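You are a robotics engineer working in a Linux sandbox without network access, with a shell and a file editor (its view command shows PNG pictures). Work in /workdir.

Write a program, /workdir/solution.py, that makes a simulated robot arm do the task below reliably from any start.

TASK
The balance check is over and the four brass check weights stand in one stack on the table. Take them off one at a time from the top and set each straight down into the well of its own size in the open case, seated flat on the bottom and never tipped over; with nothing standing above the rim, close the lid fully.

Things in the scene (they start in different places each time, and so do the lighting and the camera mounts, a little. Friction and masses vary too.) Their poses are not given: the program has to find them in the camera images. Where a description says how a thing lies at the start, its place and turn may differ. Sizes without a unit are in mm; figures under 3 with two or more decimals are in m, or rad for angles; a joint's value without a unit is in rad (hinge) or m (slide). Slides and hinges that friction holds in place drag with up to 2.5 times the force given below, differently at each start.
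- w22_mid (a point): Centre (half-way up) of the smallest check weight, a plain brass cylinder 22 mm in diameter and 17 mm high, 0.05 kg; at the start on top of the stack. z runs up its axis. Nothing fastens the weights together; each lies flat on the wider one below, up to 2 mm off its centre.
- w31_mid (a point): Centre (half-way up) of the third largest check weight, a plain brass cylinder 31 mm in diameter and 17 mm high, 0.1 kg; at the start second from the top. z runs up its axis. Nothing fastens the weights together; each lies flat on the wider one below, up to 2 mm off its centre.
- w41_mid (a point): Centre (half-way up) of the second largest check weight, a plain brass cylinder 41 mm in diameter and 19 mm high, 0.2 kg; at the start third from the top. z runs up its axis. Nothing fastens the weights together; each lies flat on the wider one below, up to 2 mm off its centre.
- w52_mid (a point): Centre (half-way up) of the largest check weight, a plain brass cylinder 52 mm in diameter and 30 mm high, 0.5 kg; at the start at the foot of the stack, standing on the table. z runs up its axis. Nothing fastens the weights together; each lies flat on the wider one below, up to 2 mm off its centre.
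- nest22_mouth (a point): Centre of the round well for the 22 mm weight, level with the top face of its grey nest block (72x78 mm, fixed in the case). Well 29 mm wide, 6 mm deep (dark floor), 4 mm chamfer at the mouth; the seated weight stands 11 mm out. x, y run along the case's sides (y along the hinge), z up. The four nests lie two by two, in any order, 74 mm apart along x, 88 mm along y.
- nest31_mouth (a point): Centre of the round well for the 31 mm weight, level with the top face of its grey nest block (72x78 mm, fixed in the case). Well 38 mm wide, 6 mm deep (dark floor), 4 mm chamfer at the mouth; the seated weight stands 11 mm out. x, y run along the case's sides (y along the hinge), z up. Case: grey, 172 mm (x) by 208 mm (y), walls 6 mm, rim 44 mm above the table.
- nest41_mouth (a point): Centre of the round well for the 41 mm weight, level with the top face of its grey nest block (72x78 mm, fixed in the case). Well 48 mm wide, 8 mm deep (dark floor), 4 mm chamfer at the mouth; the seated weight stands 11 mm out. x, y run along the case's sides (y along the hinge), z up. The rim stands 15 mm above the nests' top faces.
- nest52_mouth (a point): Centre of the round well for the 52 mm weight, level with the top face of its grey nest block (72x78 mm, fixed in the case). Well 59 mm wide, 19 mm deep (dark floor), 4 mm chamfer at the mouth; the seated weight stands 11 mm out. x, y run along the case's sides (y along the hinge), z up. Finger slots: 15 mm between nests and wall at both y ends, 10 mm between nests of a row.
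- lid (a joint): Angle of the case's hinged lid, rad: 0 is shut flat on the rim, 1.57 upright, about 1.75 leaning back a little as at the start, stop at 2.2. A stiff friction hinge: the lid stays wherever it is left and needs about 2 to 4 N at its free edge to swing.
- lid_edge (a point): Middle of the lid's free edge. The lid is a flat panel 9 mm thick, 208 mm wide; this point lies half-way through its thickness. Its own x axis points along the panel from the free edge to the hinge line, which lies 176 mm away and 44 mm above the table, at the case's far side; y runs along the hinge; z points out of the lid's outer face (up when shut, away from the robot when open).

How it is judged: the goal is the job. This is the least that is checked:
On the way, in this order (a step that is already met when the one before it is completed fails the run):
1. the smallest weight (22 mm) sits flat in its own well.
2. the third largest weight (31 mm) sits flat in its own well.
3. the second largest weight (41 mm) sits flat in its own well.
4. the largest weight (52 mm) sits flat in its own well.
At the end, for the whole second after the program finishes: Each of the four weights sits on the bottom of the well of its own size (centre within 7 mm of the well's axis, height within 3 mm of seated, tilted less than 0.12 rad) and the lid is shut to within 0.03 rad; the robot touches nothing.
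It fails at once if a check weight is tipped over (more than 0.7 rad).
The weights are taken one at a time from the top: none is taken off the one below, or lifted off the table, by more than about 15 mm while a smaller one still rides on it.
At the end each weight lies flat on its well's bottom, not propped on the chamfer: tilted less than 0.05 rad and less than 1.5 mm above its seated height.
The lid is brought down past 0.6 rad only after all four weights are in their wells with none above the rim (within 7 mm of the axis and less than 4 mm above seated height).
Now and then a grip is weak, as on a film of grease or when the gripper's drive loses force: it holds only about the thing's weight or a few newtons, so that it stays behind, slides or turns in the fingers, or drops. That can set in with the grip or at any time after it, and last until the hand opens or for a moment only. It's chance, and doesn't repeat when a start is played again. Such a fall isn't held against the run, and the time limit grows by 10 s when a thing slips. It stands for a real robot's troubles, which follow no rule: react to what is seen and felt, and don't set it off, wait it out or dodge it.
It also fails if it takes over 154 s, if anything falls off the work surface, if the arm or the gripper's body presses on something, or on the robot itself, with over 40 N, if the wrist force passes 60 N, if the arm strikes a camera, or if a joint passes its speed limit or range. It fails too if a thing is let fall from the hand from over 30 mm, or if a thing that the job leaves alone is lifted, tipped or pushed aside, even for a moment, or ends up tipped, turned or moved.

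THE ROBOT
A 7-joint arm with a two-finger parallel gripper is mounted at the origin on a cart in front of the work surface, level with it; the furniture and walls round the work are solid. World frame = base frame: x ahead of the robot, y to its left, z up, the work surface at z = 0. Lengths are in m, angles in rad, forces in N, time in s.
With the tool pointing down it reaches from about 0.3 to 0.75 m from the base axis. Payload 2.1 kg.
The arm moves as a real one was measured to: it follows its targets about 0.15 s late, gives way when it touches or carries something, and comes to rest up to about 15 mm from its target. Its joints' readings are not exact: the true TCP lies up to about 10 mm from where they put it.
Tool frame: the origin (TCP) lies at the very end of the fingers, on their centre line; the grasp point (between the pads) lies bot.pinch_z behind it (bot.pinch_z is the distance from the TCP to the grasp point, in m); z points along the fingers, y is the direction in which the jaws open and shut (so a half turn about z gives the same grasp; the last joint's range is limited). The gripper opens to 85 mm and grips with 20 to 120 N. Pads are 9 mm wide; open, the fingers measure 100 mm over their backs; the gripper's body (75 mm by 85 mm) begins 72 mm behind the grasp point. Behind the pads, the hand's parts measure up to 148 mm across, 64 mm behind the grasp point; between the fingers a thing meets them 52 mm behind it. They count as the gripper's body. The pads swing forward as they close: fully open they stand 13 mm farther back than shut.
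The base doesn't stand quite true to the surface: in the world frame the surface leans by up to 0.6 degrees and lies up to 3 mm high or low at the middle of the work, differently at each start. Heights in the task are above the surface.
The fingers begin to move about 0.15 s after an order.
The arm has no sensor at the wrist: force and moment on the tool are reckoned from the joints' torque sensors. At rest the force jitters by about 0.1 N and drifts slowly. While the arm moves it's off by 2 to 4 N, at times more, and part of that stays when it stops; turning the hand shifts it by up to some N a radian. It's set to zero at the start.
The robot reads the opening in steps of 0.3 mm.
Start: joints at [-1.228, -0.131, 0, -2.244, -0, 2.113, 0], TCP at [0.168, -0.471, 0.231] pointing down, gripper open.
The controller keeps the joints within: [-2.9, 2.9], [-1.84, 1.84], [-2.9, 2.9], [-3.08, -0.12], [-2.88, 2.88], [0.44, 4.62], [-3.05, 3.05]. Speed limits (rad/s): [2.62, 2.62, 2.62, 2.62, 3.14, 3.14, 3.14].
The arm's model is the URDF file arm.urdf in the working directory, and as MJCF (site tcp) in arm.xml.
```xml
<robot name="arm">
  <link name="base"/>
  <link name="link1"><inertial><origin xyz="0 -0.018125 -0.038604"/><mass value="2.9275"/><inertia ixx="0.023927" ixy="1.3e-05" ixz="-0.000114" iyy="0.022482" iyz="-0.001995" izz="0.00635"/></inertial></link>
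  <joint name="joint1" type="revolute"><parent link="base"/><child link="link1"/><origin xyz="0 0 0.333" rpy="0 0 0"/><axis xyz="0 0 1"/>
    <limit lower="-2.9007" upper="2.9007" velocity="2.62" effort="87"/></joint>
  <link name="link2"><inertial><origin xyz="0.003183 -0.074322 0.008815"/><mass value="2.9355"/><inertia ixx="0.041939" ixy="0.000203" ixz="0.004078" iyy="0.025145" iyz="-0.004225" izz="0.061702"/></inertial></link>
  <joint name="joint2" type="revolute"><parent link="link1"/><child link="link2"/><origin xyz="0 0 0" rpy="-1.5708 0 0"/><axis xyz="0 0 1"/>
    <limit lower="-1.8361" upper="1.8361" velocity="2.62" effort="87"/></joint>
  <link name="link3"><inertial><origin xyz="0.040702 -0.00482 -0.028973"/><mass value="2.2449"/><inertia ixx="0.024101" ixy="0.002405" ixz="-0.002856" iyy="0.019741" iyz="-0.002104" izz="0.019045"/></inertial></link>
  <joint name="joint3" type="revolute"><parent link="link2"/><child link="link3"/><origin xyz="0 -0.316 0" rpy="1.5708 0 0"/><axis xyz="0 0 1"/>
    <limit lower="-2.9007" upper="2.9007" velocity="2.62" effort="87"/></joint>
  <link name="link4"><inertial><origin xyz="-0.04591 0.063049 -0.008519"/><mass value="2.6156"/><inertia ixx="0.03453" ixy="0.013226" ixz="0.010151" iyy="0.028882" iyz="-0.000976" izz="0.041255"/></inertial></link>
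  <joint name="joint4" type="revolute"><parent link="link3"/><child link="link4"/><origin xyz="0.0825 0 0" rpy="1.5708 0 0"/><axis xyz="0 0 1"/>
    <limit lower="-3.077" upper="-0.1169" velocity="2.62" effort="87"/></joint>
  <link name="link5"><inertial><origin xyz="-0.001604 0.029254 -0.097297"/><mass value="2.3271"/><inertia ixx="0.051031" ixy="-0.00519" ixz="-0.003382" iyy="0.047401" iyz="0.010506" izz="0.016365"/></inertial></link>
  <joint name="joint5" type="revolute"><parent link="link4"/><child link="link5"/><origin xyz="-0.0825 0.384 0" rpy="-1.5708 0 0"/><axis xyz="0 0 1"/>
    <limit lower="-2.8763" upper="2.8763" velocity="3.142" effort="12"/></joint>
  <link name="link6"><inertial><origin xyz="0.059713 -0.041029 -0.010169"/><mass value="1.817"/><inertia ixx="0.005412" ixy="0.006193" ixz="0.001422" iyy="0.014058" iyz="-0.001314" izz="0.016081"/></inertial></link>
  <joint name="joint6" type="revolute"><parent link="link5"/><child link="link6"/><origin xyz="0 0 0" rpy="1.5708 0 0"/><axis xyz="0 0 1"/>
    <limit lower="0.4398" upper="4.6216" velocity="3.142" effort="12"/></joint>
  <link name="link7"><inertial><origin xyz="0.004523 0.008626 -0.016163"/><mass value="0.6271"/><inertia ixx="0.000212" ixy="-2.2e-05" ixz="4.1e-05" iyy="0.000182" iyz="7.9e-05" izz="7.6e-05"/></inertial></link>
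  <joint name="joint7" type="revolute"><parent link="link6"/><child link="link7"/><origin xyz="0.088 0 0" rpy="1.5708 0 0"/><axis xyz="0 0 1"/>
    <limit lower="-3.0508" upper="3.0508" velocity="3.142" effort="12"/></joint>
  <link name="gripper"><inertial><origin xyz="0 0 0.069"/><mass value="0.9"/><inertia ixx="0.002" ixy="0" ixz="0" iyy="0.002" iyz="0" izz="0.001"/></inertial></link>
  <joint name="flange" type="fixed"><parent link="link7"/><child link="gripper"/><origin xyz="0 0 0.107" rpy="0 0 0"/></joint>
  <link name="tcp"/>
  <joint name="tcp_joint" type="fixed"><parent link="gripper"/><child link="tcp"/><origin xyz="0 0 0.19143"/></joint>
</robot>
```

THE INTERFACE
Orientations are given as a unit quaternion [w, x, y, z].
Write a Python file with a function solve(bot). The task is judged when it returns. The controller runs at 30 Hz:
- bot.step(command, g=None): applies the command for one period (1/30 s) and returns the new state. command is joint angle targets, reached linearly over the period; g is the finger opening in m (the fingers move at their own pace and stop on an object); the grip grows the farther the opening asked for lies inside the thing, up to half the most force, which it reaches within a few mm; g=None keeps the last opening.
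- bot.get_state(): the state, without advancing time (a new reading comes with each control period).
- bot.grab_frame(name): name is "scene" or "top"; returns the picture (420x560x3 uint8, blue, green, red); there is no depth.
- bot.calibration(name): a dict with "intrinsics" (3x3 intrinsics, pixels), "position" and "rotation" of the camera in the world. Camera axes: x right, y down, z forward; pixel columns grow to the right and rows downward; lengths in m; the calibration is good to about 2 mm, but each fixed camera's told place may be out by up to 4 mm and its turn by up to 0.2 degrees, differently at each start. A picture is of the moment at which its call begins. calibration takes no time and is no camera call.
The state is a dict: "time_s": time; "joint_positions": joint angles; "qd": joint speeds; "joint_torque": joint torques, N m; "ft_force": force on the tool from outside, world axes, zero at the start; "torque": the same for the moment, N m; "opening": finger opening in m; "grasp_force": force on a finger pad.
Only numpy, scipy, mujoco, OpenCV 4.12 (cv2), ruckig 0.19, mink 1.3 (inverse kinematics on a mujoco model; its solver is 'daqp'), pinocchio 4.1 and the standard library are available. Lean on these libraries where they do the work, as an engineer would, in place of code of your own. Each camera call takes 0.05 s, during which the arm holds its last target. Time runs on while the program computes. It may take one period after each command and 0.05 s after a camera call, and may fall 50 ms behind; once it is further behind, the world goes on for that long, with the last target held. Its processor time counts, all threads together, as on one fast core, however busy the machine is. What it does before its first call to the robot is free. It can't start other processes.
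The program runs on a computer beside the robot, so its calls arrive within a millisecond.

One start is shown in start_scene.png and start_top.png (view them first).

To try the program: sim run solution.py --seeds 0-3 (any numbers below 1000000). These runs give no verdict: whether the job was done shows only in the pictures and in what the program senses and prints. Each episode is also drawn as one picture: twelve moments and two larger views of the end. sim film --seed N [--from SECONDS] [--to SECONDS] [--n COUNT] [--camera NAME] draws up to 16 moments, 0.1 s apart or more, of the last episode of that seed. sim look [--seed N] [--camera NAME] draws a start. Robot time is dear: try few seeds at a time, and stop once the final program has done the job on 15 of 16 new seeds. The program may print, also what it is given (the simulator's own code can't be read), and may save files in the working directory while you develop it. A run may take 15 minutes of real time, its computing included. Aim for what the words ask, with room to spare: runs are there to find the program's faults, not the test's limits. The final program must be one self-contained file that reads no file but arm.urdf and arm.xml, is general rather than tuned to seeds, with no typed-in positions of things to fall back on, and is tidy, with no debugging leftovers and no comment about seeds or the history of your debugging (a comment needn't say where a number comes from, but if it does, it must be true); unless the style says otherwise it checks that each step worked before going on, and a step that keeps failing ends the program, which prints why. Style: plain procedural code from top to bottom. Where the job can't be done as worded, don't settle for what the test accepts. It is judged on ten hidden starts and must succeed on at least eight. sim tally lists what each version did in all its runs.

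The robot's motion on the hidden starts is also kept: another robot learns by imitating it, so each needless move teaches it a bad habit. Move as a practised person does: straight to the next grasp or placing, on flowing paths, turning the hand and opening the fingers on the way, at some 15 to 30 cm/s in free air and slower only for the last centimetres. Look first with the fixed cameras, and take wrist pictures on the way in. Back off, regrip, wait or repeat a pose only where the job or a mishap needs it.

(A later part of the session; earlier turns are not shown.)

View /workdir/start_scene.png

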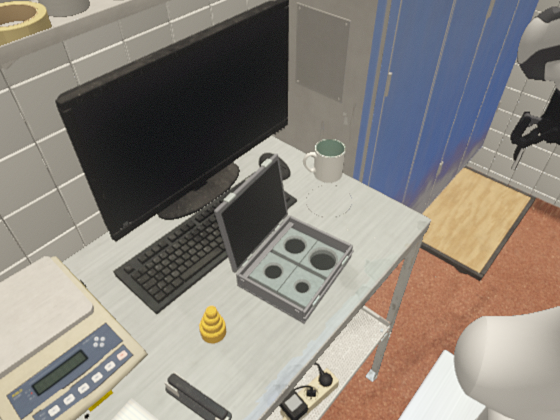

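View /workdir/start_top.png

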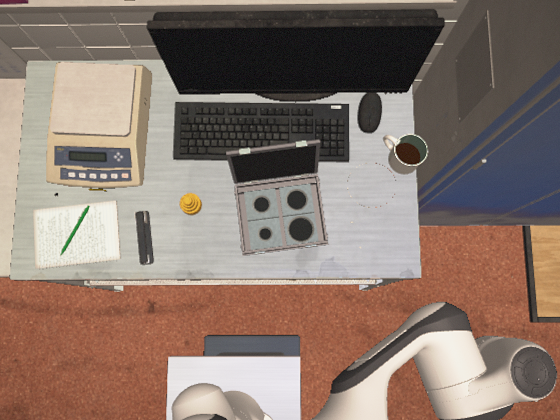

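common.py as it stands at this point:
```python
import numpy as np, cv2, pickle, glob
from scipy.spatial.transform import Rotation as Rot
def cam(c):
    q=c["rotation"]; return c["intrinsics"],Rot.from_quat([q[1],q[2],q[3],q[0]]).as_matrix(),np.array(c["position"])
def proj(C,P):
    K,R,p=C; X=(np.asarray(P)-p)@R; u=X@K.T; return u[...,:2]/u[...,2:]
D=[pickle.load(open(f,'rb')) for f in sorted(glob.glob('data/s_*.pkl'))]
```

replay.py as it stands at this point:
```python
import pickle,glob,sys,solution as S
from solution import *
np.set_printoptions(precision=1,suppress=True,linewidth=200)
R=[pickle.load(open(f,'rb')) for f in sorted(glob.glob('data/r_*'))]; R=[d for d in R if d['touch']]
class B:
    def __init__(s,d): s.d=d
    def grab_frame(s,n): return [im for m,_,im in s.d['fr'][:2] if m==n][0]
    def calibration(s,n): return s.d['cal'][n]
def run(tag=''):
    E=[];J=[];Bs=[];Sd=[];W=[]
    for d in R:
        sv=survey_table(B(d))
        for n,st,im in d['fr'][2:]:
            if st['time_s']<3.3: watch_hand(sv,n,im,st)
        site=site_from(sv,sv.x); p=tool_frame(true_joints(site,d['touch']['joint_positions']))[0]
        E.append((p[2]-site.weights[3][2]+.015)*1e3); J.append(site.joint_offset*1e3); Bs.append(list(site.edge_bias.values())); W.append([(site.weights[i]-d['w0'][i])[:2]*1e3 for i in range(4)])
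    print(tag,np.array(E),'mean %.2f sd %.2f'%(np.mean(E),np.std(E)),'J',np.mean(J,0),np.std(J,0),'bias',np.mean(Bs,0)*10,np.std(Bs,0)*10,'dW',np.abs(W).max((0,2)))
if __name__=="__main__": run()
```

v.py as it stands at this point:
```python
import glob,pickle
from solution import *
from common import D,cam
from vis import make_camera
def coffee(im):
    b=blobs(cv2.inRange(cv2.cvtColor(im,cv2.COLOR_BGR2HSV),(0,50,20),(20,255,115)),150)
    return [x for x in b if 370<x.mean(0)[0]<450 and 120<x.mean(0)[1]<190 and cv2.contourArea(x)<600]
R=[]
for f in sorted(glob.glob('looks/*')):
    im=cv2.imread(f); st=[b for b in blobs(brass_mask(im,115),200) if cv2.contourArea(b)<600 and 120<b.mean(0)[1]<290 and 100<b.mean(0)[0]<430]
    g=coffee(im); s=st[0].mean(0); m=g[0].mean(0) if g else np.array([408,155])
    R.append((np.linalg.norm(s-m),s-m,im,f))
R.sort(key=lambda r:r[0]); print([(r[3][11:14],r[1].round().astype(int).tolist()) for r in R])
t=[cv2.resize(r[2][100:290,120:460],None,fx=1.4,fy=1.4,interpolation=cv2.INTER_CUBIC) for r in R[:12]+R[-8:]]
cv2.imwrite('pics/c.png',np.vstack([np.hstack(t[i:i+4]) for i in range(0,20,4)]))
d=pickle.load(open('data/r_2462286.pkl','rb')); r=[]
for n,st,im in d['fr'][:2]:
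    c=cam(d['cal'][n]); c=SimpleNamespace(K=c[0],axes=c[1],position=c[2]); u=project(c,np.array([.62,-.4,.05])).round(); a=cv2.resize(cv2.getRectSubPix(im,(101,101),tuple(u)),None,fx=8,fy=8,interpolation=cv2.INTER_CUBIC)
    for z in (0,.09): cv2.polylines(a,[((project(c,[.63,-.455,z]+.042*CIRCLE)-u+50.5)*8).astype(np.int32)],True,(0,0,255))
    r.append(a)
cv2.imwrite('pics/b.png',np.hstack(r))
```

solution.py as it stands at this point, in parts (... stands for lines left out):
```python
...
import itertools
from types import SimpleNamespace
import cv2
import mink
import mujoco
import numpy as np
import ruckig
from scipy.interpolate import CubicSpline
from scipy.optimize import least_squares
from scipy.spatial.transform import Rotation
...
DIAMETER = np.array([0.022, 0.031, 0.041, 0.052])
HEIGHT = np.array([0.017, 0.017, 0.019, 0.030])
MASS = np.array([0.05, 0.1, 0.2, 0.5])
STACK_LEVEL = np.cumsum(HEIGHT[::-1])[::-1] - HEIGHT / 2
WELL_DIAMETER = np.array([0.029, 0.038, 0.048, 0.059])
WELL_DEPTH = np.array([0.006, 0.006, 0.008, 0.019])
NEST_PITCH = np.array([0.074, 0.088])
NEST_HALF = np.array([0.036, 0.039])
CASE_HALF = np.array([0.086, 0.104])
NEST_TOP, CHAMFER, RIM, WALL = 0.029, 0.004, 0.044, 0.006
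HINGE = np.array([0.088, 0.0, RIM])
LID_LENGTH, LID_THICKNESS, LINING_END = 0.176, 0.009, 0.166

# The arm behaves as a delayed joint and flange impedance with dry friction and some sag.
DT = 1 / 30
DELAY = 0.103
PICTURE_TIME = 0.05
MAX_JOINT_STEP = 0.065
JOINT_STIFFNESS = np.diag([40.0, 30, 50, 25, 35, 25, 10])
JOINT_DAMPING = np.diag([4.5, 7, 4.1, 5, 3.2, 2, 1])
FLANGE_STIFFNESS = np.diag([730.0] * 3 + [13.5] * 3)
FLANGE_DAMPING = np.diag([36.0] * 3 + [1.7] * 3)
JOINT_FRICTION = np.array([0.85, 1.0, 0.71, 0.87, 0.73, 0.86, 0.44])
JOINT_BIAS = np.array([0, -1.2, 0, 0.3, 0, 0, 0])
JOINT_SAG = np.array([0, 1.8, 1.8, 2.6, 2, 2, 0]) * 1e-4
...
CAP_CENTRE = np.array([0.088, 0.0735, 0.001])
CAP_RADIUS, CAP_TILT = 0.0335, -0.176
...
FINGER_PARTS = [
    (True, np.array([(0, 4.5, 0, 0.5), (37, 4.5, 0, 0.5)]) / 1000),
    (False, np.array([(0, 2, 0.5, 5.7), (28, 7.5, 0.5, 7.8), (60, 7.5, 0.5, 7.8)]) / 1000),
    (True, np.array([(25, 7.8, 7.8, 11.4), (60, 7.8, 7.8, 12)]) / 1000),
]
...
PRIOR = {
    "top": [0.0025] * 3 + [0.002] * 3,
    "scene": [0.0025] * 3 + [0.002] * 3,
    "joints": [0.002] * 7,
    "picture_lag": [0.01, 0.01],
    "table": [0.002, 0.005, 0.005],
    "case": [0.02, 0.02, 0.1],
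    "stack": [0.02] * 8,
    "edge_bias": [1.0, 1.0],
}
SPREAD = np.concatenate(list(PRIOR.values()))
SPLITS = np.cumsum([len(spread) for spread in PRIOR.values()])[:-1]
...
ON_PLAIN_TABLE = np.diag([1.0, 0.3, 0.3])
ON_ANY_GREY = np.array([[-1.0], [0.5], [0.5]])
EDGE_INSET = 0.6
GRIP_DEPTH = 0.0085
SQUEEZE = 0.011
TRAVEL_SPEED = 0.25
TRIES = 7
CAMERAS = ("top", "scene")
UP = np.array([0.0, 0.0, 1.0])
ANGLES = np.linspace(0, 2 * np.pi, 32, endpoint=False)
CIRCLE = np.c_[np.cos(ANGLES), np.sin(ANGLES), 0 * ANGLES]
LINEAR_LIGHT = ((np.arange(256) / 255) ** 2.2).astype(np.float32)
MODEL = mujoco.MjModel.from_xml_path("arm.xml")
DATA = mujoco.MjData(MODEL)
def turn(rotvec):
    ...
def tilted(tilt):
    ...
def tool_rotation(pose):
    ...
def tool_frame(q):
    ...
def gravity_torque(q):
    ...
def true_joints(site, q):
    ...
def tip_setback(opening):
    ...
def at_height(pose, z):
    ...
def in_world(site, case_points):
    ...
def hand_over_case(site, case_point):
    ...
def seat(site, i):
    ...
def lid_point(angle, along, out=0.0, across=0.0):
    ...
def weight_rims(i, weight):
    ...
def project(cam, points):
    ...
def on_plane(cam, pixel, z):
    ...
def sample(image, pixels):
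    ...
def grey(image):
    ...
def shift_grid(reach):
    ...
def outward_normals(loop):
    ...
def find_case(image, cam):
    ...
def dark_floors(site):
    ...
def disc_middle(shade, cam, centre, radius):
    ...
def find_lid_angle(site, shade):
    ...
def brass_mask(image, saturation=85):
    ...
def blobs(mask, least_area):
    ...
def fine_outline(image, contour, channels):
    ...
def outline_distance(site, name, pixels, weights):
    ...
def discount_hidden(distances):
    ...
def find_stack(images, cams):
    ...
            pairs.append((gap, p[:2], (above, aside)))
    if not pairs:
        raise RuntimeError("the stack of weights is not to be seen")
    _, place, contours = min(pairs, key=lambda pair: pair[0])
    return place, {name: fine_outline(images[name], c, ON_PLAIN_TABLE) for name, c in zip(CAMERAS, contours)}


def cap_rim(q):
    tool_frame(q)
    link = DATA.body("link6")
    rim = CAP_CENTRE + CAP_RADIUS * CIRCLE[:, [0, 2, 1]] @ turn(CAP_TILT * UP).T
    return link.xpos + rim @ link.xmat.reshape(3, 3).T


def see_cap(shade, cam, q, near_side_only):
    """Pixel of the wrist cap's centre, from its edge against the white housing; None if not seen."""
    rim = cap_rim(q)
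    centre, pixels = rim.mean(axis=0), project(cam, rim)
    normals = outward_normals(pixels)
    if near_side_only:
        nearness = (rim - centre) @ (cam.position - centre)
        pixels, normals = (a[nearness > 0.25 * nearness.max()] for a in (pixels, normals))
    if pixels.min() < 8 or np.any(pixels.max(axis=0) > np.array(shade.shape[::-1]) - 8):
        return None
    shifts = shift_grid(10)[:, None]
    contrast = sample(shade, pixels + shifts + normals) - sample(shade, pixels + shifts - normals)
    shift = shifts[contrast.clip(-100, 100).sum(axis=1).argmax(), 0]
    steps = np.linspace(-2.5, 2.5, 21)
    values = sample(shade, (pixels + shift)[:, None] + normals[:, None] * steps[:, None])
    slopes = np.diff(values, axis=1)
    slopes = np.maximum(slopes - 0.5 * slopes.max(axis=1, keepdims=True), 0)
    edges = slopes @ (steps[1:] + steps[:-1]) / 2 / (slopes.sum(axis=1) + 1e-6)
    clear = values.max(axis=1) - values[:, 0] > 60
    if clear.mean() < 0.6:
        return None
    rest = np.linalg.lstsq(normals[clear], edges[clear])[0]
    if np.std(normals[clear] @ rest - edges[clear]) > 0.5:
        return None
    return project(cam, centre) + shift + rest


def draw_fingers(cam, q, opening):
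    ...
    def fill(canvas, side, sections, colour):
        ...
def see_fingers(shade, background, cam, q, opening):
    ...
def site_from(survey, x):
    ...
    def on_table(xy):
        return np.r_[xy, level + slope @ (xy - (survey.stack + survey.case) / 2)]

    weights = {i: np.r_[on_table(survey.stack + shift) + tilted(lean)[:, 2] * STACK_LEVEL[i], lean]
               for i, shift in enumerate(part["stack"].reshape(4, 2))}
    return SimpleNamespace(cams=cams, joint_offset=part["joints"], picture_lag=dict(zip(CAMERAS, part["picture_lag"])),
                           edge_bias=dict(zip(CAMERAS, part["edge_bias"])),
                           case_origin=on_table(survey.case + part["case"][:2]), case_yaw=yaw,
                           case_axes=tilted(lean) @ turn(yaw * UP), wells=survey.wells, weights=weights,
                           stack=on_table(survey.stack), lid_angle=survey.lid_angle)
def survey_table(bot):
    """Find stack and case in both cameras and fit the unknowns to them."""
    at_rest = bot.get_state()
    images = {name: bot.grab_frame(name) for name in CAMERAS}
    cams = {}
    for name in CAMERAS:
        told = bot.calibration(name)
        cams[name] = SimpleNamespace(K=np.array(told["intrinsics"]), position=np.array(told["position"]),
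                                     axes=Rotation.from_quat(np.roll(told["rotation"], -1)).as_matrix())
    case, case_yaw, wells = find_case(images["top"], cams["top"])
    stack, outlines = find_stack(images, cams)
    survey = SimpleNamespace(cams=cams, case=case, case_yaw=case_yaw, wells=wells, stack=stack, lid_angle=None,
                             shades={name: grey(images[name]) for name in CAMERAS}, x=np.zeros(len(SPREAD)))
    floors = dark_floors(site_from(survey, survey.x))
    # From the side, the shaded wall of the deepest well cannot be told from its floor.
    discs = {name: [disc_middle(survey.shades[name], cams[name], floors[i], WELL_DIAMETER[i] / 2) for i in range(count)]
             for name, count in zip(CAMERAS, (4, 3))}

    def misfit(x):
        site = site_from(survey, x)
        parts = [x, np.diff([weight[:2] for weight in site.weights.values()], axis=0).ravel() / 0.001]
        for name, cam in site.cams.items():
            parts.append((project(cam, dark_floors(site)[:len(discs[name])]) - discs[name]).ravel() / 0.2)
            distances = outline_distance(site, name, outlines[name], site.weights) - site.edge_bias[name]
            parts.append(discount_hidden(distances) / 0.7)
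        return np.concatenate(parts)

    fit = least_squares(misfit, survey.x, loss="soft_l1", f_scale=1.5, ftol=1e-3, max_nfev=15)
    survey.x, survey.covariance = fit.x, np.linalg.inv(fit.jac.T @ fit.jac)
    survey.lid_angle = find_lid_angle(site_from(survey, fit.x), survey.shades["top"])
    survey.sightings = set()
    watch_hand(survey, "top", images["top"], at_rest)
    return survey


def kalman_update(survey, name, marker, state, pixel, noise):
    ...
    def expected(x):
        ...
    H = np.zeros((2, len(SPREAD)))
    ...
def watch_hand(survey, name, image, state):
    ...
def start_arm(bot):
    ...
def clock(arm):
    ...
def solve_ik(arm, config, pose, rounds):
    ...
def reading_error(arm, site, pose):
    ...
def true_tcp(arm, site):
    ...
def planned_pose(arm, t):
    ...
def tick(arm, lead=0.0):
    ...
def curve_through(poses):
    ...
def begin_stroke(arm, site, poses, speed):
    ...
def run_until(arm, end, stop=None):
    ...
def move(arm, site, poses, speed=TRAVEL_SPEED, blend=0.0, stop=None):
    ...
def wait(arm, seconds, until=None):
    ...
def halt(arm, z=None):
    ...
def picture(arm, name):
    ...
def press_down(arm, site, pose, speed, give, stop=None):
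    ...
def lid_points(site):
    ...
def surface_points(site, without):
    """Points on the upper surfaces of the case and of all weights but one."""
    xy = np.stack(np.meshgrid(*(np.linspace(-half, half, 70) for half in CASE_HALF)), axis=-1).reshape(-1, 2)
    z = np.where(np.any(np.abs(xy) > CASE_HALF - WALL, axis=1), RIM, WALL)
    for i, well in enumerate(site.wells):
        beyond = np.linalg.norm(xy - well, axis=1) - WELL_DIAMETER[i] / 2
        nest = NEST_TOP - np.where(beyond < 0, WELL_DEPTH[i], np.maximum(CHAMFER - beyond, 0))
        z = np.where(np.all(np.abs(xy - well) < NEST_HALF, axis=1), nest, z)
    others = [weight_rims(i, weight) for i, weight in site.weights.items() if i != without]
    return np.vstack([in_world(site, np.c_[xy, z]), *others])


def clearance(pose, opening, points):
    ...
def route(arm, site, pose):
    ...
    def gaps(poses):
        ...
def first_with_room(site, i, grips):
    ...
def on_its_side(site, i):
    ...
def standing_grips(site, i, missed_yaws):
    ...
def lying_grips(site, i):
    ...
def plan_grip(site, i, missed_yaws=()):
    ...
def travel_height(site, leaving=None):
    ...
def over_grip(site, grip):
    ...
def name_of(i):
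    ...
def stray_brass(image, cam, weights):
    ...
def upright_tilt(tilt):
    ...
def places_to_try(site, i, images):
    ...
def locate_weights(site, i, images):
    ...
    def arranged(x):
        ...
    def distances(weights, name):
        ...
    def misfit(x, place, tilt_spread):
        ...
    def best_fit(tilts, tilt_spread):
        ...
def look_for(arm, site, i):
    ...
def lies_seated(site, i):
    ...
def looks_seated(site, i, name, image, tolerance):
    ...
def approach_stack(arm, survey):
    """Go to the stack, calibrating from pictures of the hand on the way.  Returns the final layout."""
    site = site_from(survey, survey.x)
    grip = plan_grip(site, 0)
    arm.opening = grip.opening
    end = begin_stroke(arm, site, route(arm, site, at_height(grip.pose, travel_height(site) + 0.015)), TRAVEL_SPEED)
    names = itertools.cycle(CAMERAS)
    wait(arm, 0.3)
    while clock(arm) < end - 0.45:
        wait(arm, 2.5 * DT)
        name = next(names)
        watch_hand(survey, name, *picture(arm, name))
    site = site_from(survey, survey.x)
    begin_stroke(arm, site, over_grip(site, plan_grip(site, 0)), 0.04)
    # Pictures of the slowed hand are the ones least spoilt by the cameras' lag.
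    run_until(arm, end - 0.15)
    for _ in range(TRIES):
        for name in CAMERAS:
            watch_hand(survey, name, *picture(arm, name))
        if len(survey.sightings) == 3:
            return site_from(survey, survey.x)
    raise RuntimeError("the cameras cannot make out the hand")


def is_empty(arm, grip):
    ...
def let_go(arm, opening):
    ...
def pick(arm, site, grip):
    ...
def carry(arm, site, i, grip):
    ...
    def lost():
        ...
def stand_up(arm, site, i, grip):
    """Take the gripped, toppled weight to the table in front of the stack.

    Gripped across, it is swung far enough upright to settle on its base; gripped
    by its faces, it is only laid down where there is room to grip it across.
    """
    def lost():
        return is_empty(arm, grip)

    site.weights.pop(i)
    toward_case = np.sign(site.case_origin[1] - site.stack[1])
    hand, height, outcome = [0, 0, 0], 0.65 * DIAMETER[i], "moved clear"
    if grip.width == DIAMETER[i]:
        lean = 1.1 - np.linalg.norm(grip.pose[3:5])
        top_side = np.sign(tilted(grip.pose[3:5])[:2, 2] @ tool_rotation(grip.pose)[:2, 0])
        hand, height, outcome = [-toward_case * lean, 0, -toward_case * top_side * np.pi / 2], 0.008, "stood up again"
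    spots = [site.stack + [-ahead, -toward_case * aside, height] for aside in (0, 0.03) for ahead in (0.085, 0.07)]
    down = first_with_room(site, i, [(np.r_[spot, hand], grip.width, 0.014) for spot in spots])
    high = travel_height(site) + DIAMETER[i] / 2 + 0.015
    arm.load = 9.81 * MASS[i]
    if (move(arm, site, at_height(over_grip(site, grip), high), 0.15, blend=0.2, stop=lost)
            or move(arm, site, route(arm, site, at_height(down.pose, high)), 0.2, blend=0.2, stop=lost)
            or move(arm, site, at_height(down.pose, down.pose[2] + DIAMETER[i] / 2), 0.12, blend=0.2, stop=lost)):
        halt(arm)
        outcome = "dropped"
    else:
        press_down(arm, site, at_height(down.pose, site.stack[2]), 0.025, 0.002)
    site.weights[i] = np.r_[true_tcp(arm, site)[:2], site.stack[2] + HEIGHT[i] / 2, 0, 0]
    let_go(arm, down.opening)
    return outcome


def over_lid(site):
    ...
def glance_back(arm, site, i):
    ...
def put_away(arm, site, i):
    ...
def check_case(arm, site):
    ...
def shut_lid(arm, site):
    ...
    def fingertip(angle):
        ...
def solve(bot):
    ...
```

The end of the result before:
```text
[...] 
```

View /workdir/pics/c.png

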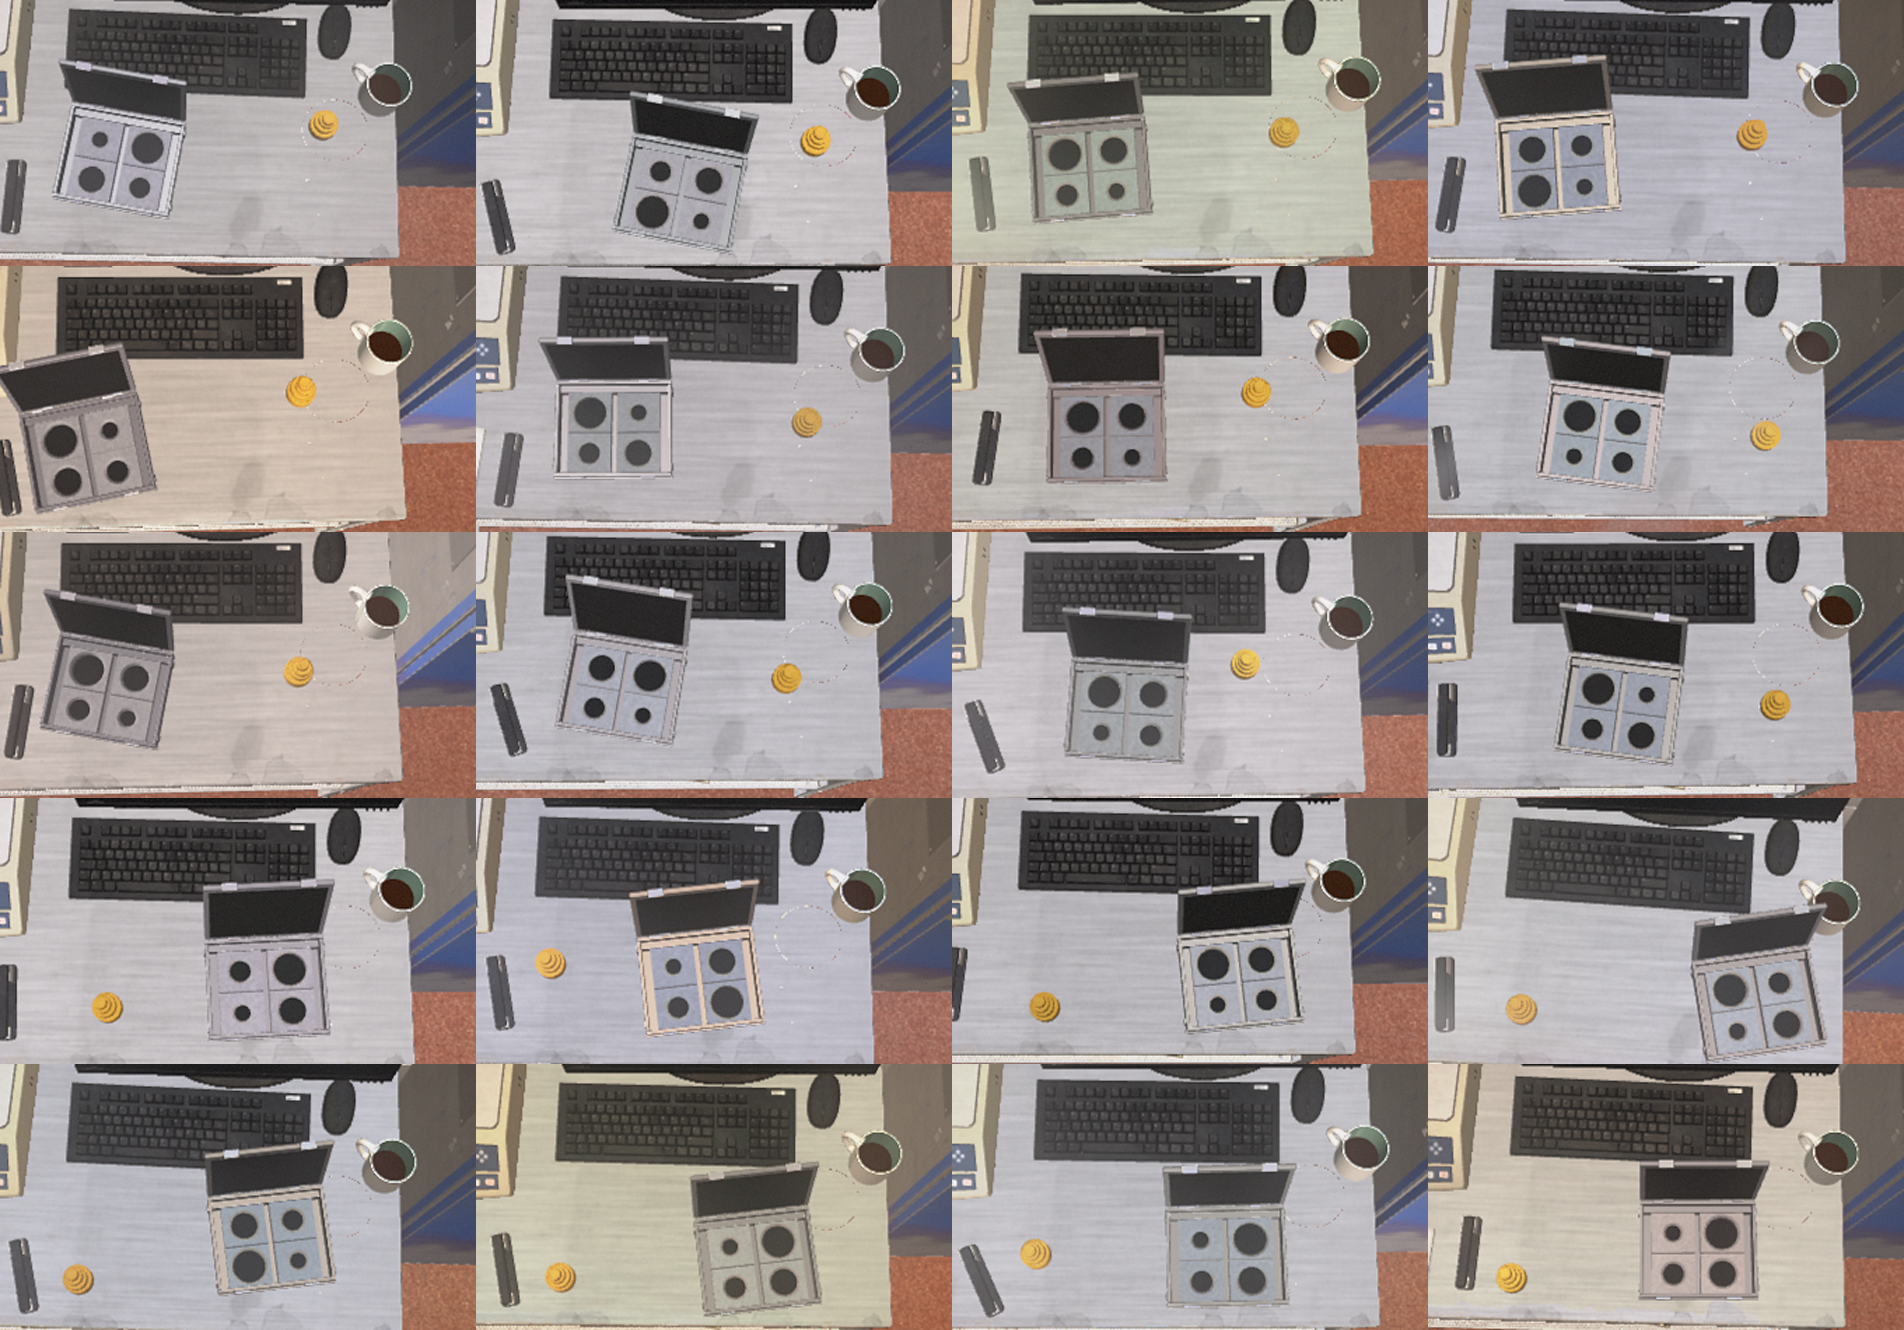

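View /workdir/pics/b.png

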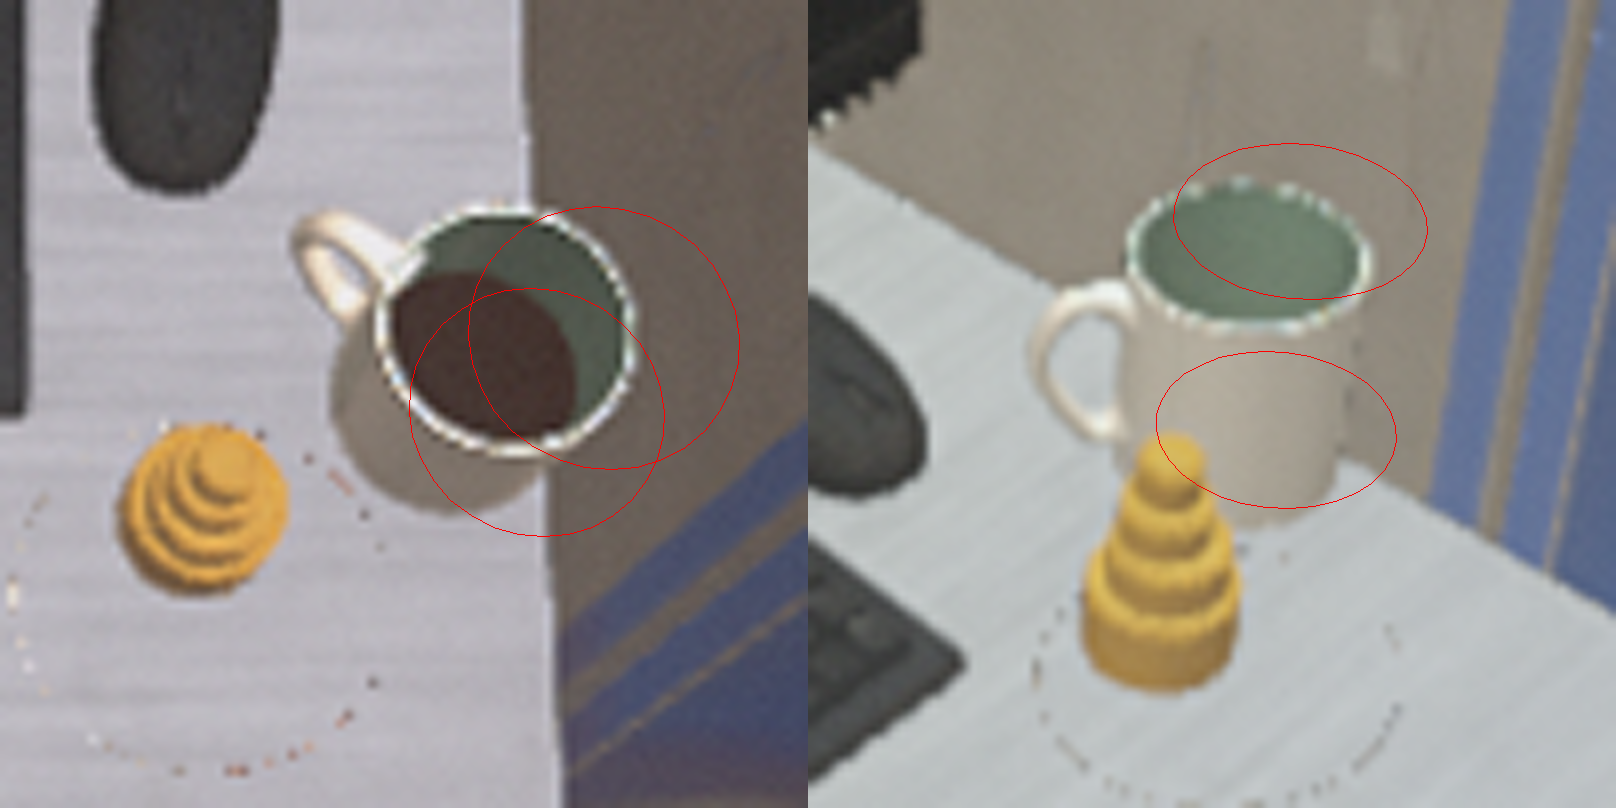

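```bash
cd /workdir; python - <<'E'
s=open('solution.py').read()
def rep(a,b,n=1):
    global s
    assert s.count(a)==n,(a,s.count(a)); s=s.replace(a,b)
rep('''def cap_rim(q):''','''def find_mug(images, cams):
    """Points round the mug, known by its green inside and the dark drink in it; none if the lid hides it."""
    green = cv2.inRange(cv2.cvtColor(images["scene"], cv2.COLOR_BGR2HSV), (45, 35, 60), (90, 255, 200))
    for blob in blobs(green, 200):
        mouth = np.array([on_plane(cams["scene"], pixel, MUG_HEIGHT) for pixel in blob])
        centre = (mouth.min(axis=0) + mouth.max(axis=0)) / 2
        radii = np.linalg.norm(mouth - centre, axis=1)
        drink = sample(images["top"], project(cams["top"], centre - 0.5 * MUG_HEIGHT * UP + 0.01 * CIRCLE)[None])
        blue, _, red = drink[0].mean(axis=0)
        if abs(radii.mean() - 0.036) < 0.005 and radii.std() < 0.004 and blue + 8 < red < 130:
            return np.vstack([centre + MUG_RADIUS * CIRCLE + rise * UP for rise in (0.005, -0.03)])
    return np.zeros((0, 3))


def cap_rim(q):''')
rep("LINING_END = 0.176, 0.009, 0.166\n","LINING_END = 0.176, 0.009, 0.166\n# The mug is the only other thing on the desk that the hand can come near; its radius includes a margin.\nMUG_HEIGHT, MUG_RADIUS = 0.09, 0.05\n")
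rep("stack=on_table(survey.stack), lid_angle=survey.lid_angle)","stack=on_table(survey.stack), lid_angle=survey.lid_angle, mug=survey.mug)")
rep("""                             shades={name: grey(images[name]) for name in CAMERAS}, x=np.zeros(len(SPREAD)))""","""                             mug=find_mug(images, cams), shades={name: grey(images[name]) for name in CAMERAS},
                             x=np.zeros(len(SPREAD)))""")
rep("np.c_[xy, z]), *others])","np.c_[xy, z]), site.mug, *others])")
rep("of the case and of all weights but one","of the case, the mug and all weights but one")
rep('if len(survey.sightings) == 3:','if {("top", "cap"), ("scene", "fingers")} <= survey.sightings:')
rep('if clear.mean() < 0.6:','if clear.mean() < 0.5:')
rep("pixels.min() < 8 or np.any(pixels.max(axis=0) > np.array(shade.shape[::-1]) - 8)","pixels.min() < 5 or np.any(pixels.max(axis=0) > np.array(shade.shape[::-1]) - 5)")
rep("is the only other thing on the desk that the hand can come near;","is the only other tall thing that can stand close to the stack;")
open('solution.py','w').write(s)
E
awk 'length>120{print FNR}' solution.py; cat > v.py <<'E'
import pickle,glob,solution as S
from solution import *
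from common import D
import replay
from replay import B
B.get_state=lambda s:s.d['fr'][0][1]
A=[pickle.load(open(f,'rb')) for f in sorted(glob.glob('data/r_*'))]+[dict(fr=[(c,d['state'],d[c][0]) for c in CAMERAS],cal={c:d[c+'_cal'] for c in CAMERAS}) for d in D[:1]+D[11:]]
for d in A:
    sv=survey_table(B(d)); s=site_from(sv,sv.x); ys=[]
    for i in range(4): g=plan_grip(s,i); ys.append(g.pose[5]-s.case_yaw); s.weights.pop(i)
    print(sv.case*1e3,sv.stack*1e3,sv.mug.mean(0)*1e3 if len(sv.mug) else None,np.array(ys))
replay.run('all'); sc=S.see_cap; S.see_cap=lambda a,b,c,near_side_only:None if near_side_only else sc(a,b,c,False); replay.run('no side cap')
E
python v.py
```

```text
[ 467.3 -274.4] [565.4 -59.3] None [0. 0. 0. 0.]
[509.9  80.3] [ 590.5 -339.3] None [0. 0. 0. 0.]
[ 465.6 -206.8] [516.6 -23.5] None [0. 0. 0. 0.]
[464.6  68. ] [ 479.8 -208.9] [ 637.  -430.8   77.5] [0. 0. 0. 0.]
[498.8  61.4] [ 504.  -275.6] [ 638.4 -434.    77.5] [0. 0. 0. 0.]
[ 468.  -263.1] [543.2 -41.4] None [0. 0. 0. 0.]
[476.6 -55.6] [ 517.8 -269.1] [ 628.9 -417.3   77.5] [0. 0. 0. 0.]
[ 476.7 -247.9] [490.1 -77.2] None [0. 0. 0. 0.]
[478.4  23.1] [ 458.1 -142.6] [ 643.1 -428.    77.5] [0. 0. 0. 0.]
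[ 462.3 -172.4] [518.6  45.2] None [0. 0. 0. 0.]
[483.4  75.6] [ 542.7 -156.4] [ 629.  -428.7   77.5] [0. 0. 0. 0.]
[504.9  69.6] [ 477.6 -198.3] [ 635.6 -426.8   77.5] [0. 0. 0. 0.]
[467.2  89.2] [ 531. -115.] [ 629.7 -422.4   77.5] [0. 0. 0. 0.]
[501.7  71.2] [ 541.7 -227.5] [ 636.9 -433.9   77.5] [0. 0. 0. 0.]
[ 487.6 -268.6] [564.7 -32.3] [ 635.6 -422.    77.5] [0. 0. 0. 0.]
[471.7  92.7] [ 481.4 -148. ] [ 630.8 -427.    77.5] [0. 0. 0. 0.]
[ 487.6 -268.6] [564.7 -32.3] [ 635.6 -422.    77.5] [0. 0. 0. 0.]
all [ 0.1  0.6 -0.3 -1.3 -1.9  2.1  1.1 -0.6  1.3 -0.6] mean 0.06 sd 1.18 J [ 0.8  0.7  0.5 -0.3  0.7 -0.2  0. ] [0.5 0.5 0.5 0.6 0.8 0.5 0. ] bias [-1.  -3.9] [0.3 0.4] dW [1.1 1.1 1.1 1.1]
no side cap [ 0.   0.8 -0.6 -1.7 -1.5  2.3  0.7 -1.   1.3 -0.6] mean -0.03 sd 1.22 J [ 0.7  0.7  0.4 -0.2  0.2 -0.1  0. ] [0.6 0.4 0.4 0.6 0.3 0.3 0. ] bias [-1.  -3.9] [0.4 0.4] dW [1.3 1.3 1.3 1.3]
```

```bash
cd /workdir; cat > v2.py <<'E'
import pickle,glob,inspect
from solution import *
from common import cam
src=inspect.getsource(find_mug).replace("        if abs(","        print('   ',len(blob),centre.round(3),radii.mean().round(4),radii.std().round(4),blue,red)\n        if abs("); exec(src)
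for f in sorted(glob.glob('data/r_*')):
    d=pickle.load(open(f,'rb')); print(f[7:14],end='')
    find_mug({n:im for n,_,im in d['fr'][:2]},{n:SimpleNamespace(**dict(zip(('K','axes','position'),cam(d['cal'][n])))) for n in CAMERAS}); print()
E
python v2.py | grep .
```

```text
2368885    110 [0.615 0.361 0.09 ] 0.0248 0.0115 114.09375 114.03125
2462286    145 [0.612 0.355 0.09 ] 0.0225 0.0112 108.96875 112.53125
    80 [ 0.631 -0.429  0.09 ] 0.0298 0.0039 48.28125 68.34375
2462503    108 [0.62  0.357 0.09 ] 0.0252 0.0115 101.40625 87.25
2485408    101 [0.62  0.356 0.09 ] 0.0255 0.0114 102.8125 97.8125
    62 [ 0.637 -0.431  0.09 ] 0.0321 0.0019 61.15625 76.25
2513413    126 [0.619 0.353 0.09 ] 0.0253 0.0115 81.4375 78.09375
    63 [ 0.638 -0.434  0.09 ] 0.0329 0.0019 16.34375 55.0
2513993    126 [0.613 0.36  0.09 ] 0.0238 0.0112 127.3125 114.59375
2536783    62 [ 0.629 -0.417  0.09 ] 0.0322 0.0015 61.3125 96.875
2572419    57 [ 0.636 -0.428  0.09 ] 0.0301 0.0041 18.21875 64.3125
2652073    108 [0.625 0.36  0.09 ] 0.0254 0.0113 92.03125 80.65625
    61 [ 0.643 -0.428  0.09 ] 0.032 0.0017 53.625 72.40625
2662362
2697423    63 [ 0.629 -0.429  0.09 ] 0.0316 0.0017 17.1875 57.90625
2697844    121 [0.621 0.367 0.09 ] 0.0203 0.0093 95.03125 98.90625
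    62 [ 0.636 -0.427  0.09 ] 0.0323 0.0018 19.40625 61.25
2759971    60 [ 0.63  -0.422  0.09 ] 0.0317 0.0018 46.46875 72.59375
2816765    103 [0.617 0.357 0.09 ] 0.0253 0.0115 101.875 87.90625
    62 [ 0.637 -0.434  0.09 ] 0.032 0.0016 18.1875 58.125
2836818    111 [0.618 0.358 0.09 ] 0.0242 0.0115 82.1875 78.09375
    63 [ 0.636 -0.422  0.09 ] 0.0323 0.002 17.0625 60.40625
```

```bash
cd /workdir; sed -i 's/(45, 35, 60), (90, 255, 200)/(45, 25, 60), (90, 255, 200)/; s/abs(radii.mean() - 0.036) < 0.005 and radii.std() < 0.004/abs(radii.mean() - 0.033) < 0.007 and radii.std() < 0.006/' solution.py; python v2.py | grep -E '0\.6[0-9]* -0\.4'; ./mk 1; for s in 206 318 314; do sim run dev.py --seeds $s | cut -c1-200; done
```

```text
    67 [ 0.632 -0.429  0.09 ] 0.0342 0.0018 48.34375 68.3125
    64 [ 0.638 -0.431  0.09 ] 0.0337 0.0017 61.34375 76.40625
    75 [ 0.637 -0.436  0.09 ] 0.0356 0.0028 15.59375 54.53125
    64 [ 0.629 -0.417  0.09 ] 0.0337 0.0015 68.09375 103.125
    59 [ 0.635 -0.43   0.09 ] 0.0316 0.0036 17.75 63.875
    65 [ 0.643 -0.43   0.09 ] 0.0342 0.002 53.21875 72.375
    64 [ 0.632 -0.426  0.09 ] 0.0324 0.0023 15.96875 54.78125
    63 [ 0.636 -0.427  0.09 ] 0.0334 0.0014 19.25 61.1875
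    63 [ 0.631 -0.422  0.09 ] 0.0331 0.0014 46.0625 72.03125
    64 [ 0.638 -0.434  0.09 ] 0.034 0.0018 18.90625 58.25
    65 [ 0.637 -0.421  0.09 ] 0.0325 0.0026 17.71875 60.8125
seed 206: ran (41.87 s, 0.15 s of it while the program computed)
  peaks (forces smoothed over 0.04 s; joint_speed as a share of its limit): {'wrist_N': 17.68, 'joint_speed': 0.32}
  printed:
    survey cpu 0.14 case [509.9  80.3] -0.07 stack [ 590.5 -339.3] lid 1.835
    2.85 kalman TTfTfTfTfTfTf lag [7.3 2.7]
    3.78 pick held [0.6 0.3 0.2] 0.0 0.01 17.5 63 |7.35   press True [0.7 0.2 1.4] [-1.   0.4  4.6]
    11.22 pick held [ 0.2 -0.7  0.4] 0.0 0.006 26.8 62 |bow 14.75   press True [0.6 0.7 1.2] [-1.8 -1.7  4.2]
    bow 18.55 pick held [ 0.  -1.1  0.6] -0.52 0.005 37.0 62 |22.05   press True [ 1.1 -0.3  1.3] [-1.3  0.8  5.1]
    25.68 pick held [ 0.2 -0.6  0.9] -0.52 0.003 47.9 65 |bow 29.72   press True [0.8 0.5 1.3] [-1.2  0.   3.9]
    seat 0 True [-1.2 -0.5] |seat 1 True [-0.5  0.4] |seat 2 True [-1.4 -0.6] |seat 3 True [-0.1  0.3] |35.07   press True [-1.7 -0.3  0.9] [-2.7  0.4 14.2]
    done: four weights seated, lid shut
    end 36.03
    39.9   press True [ 0.  -0.5 -0.7] [-0.5  1.4  6.4]
    key 2462286
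seed 206 drawn, picture: /workdir/pics/film_55_206.png
1 run
seed 318: ran (40.23 s, 0.22 s of it while the program computed)
  peaks (forces smoothed over 0.04 s; joint_speed as a share of its limit): {'wrist_N': 17.38, 'joint_speed': 0.31}
  printed:
    survey cpu 0.20 case [491.3  50.1] -0.16 stack [ 570.7 -317.5] lid 1.725
    2.85 kalman TTfTfTfTfTfTf lag [ 1.4 -0.8]
    3.75 pick held [0.7 0.5 0.2] 0.0 0.01 17.5 63 |bow 7.12   press True [0.8 0.6 0.1] [-1.6  1.1  4.1]
    bow 10.78 pick held [ 0.1 -0.8  0.5] 0.0 0.006 26.8 62 |13.88   press True [ 1.  -0.4  0.5] [-1.5  1.7  4.9]
    17.18 pick held [ 0.3 -0.7  0.6] 0.0 0.006 37.0 62 |bow 20.78   press True [1.  0.6 0.2] [-0.5  0.8  3.1]
    bow 24.55 pick held [ 0.1 -0.9  1. ] 0.0 0.004 47.9 65 |bow 28.35   press True [1.  0.3 0.3] [-1.1  0.7  0.1]
    seat 0 True [-1.6  1.2] |seat 1 True [0.6 0.3] |seat 2 True [-0.4  1.1] |seat 3 True [-0.1  0.9] |33.63   press True [-1.4 -0.6  0.3] [-3.4  1.2 12.4]
    done: four weights seated, lid shut
    end 34.6
    38.27   press True [-0.  -0.4 -0.4] [-0.8  1.3  1.7]
    key 2486031
seed 318 drawn, picture: /workdir/pics/film_56_318.png
1 run
seed 314: ran (39.33 s, 0.19 s of it while the program computed)
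  peaks (forces smoothed over 0.04 s; joint_speed as a share of its limit): {'wrist_N': 18.3, 'joint_speed': 0.29}
  printed:
    survey cpu 0.18 case [ 457.6 -191.4] 0.03 stack [405.  138.3] lid 1.705
    3.71 kalman TTfTfTSfTSfTSfTSfTSTTS lag [ 1.1 -0.4]
    4.64 pick held [0.4 0.2 0.4] 0.0 0.01 17.5 63 |7.54   press True [ 0.9 -0.7 -0.6] [2.9 1.7 5.9]
    10.71 pick held [0.5 0.3 0.5] 0.0 0.011 26.8 62 |13.57   press True [ 1.  -0.8 -0.3] [2.4 2.1 5.7]
    16.61 pick held [0.7 0.6 0.7] 0.0 0.014 37.0 63 |20.01   press True [ 0.5 -1.1 -0.7] [0.6 1.1 5.6]
    23.54 pick held [0.6 0.4 0.9] 0.0 0.146 47.9 66 |27.61   press True [ 0.5 -1.2 -1.1] [1.8 2.7 2.9]
    seat 0 True [0.8 0.7] |seat 1 True [0.6 0.6] |seat 2 True [-0.6  0.7] |seat 3 True [0.8 0.4] |32.96   press True [-1.4  0.1 -0.6] [ 0.7  1.4 16.4]
    done: four weights seated, lid shut
    end 33.96
    37.36   press True [ 0.1  0.5 -0.5] [-0.1  0.2  7.4]
    key 2363422
seed 314 drawn, picture: /workdir/pics/film_57_314.png
1 run
```

```bash
cd /workdir; python - <<'E'
s=open('solution.py').read()
def rep(a,b,n=1):
    global s
    assert s.count(a)==n,(a,s.count(a)); s=s.replace(a,b)
rep("    toward_case = np.sign(site.case_origin[1] - site.stack[1])\n","    inward, toward_case = np.sign(site.case_origin[:2] - site.stack[:2])\n")
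rep("[site.stack + [-ahead, -toward_case * aside, height] for aside in (0, 0.03) for ahead in (0.085, 0.07)]","[site.stack + [inward * x, -toward_case * y, height] for y in (0, 0.03) for x in (0.085, 0.07)]")
rep("to the table in front of the stack.","to the table next to the stack, on the side away from the edge.")
open('solution.py','w').write(s)
E
awk 'length>120{print FNR}' solution.py; ./mk 0 0:0.64; sim run dev.py --seeds 10 | cut -c1-200
```

View /workdir/pics/film_55_206.png

```text
seed 10: ran (23.51 s, 1.48 s of it while the program computed)
  peaks (forces smoothed over 0.04 s; joint_speed as a share of its limit): {'wrist_N': 6.14, 'joint_speed': 0.38}
  printed:
    survey cpu 0.16 case [504.9  69.6] -0.14 stack [ 477.6 -198.3] lid 1.81
    2.73 kalman TTfTfTSfTSfTSfTSf lag [0.7 0.7]
    3.62 pick held [0.6 0.4 0.5] 0.0 0.01 17.5 63 |FORCED DROP at 0.64 22 mm weight: dropped
    7.76   locate 0 (array([ -8.4, -19.5,   8.9]), array([ 525.8,   -0.1,   42.7, 1559.1, -173.6])) cpu 0.65
    11.2 pick held [0.5 0.5 0.2] 0.03 0.014 13.1 57 |14.7   press True [  0.4  -0.7 -11. ] [-1.6 -0.4  4.1]
    22 mm weight: moved clear
    18.0   locate 0 (array([  29.6, -217.4,  -22.8]), array([  563.8,  -198. ,    11. , -1472.4,   -66.7])) cpu 0.60
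    22.21 pick held [ 0.2 -0.   0.4] -1.38 0.004 17.9 61 |stopped: the hand has no room to handle the 22 mm weight
    end 22.21
    key 2697844
seed 10 drawn, picture: /workdir/pics/film_58_10.png
1 run
```

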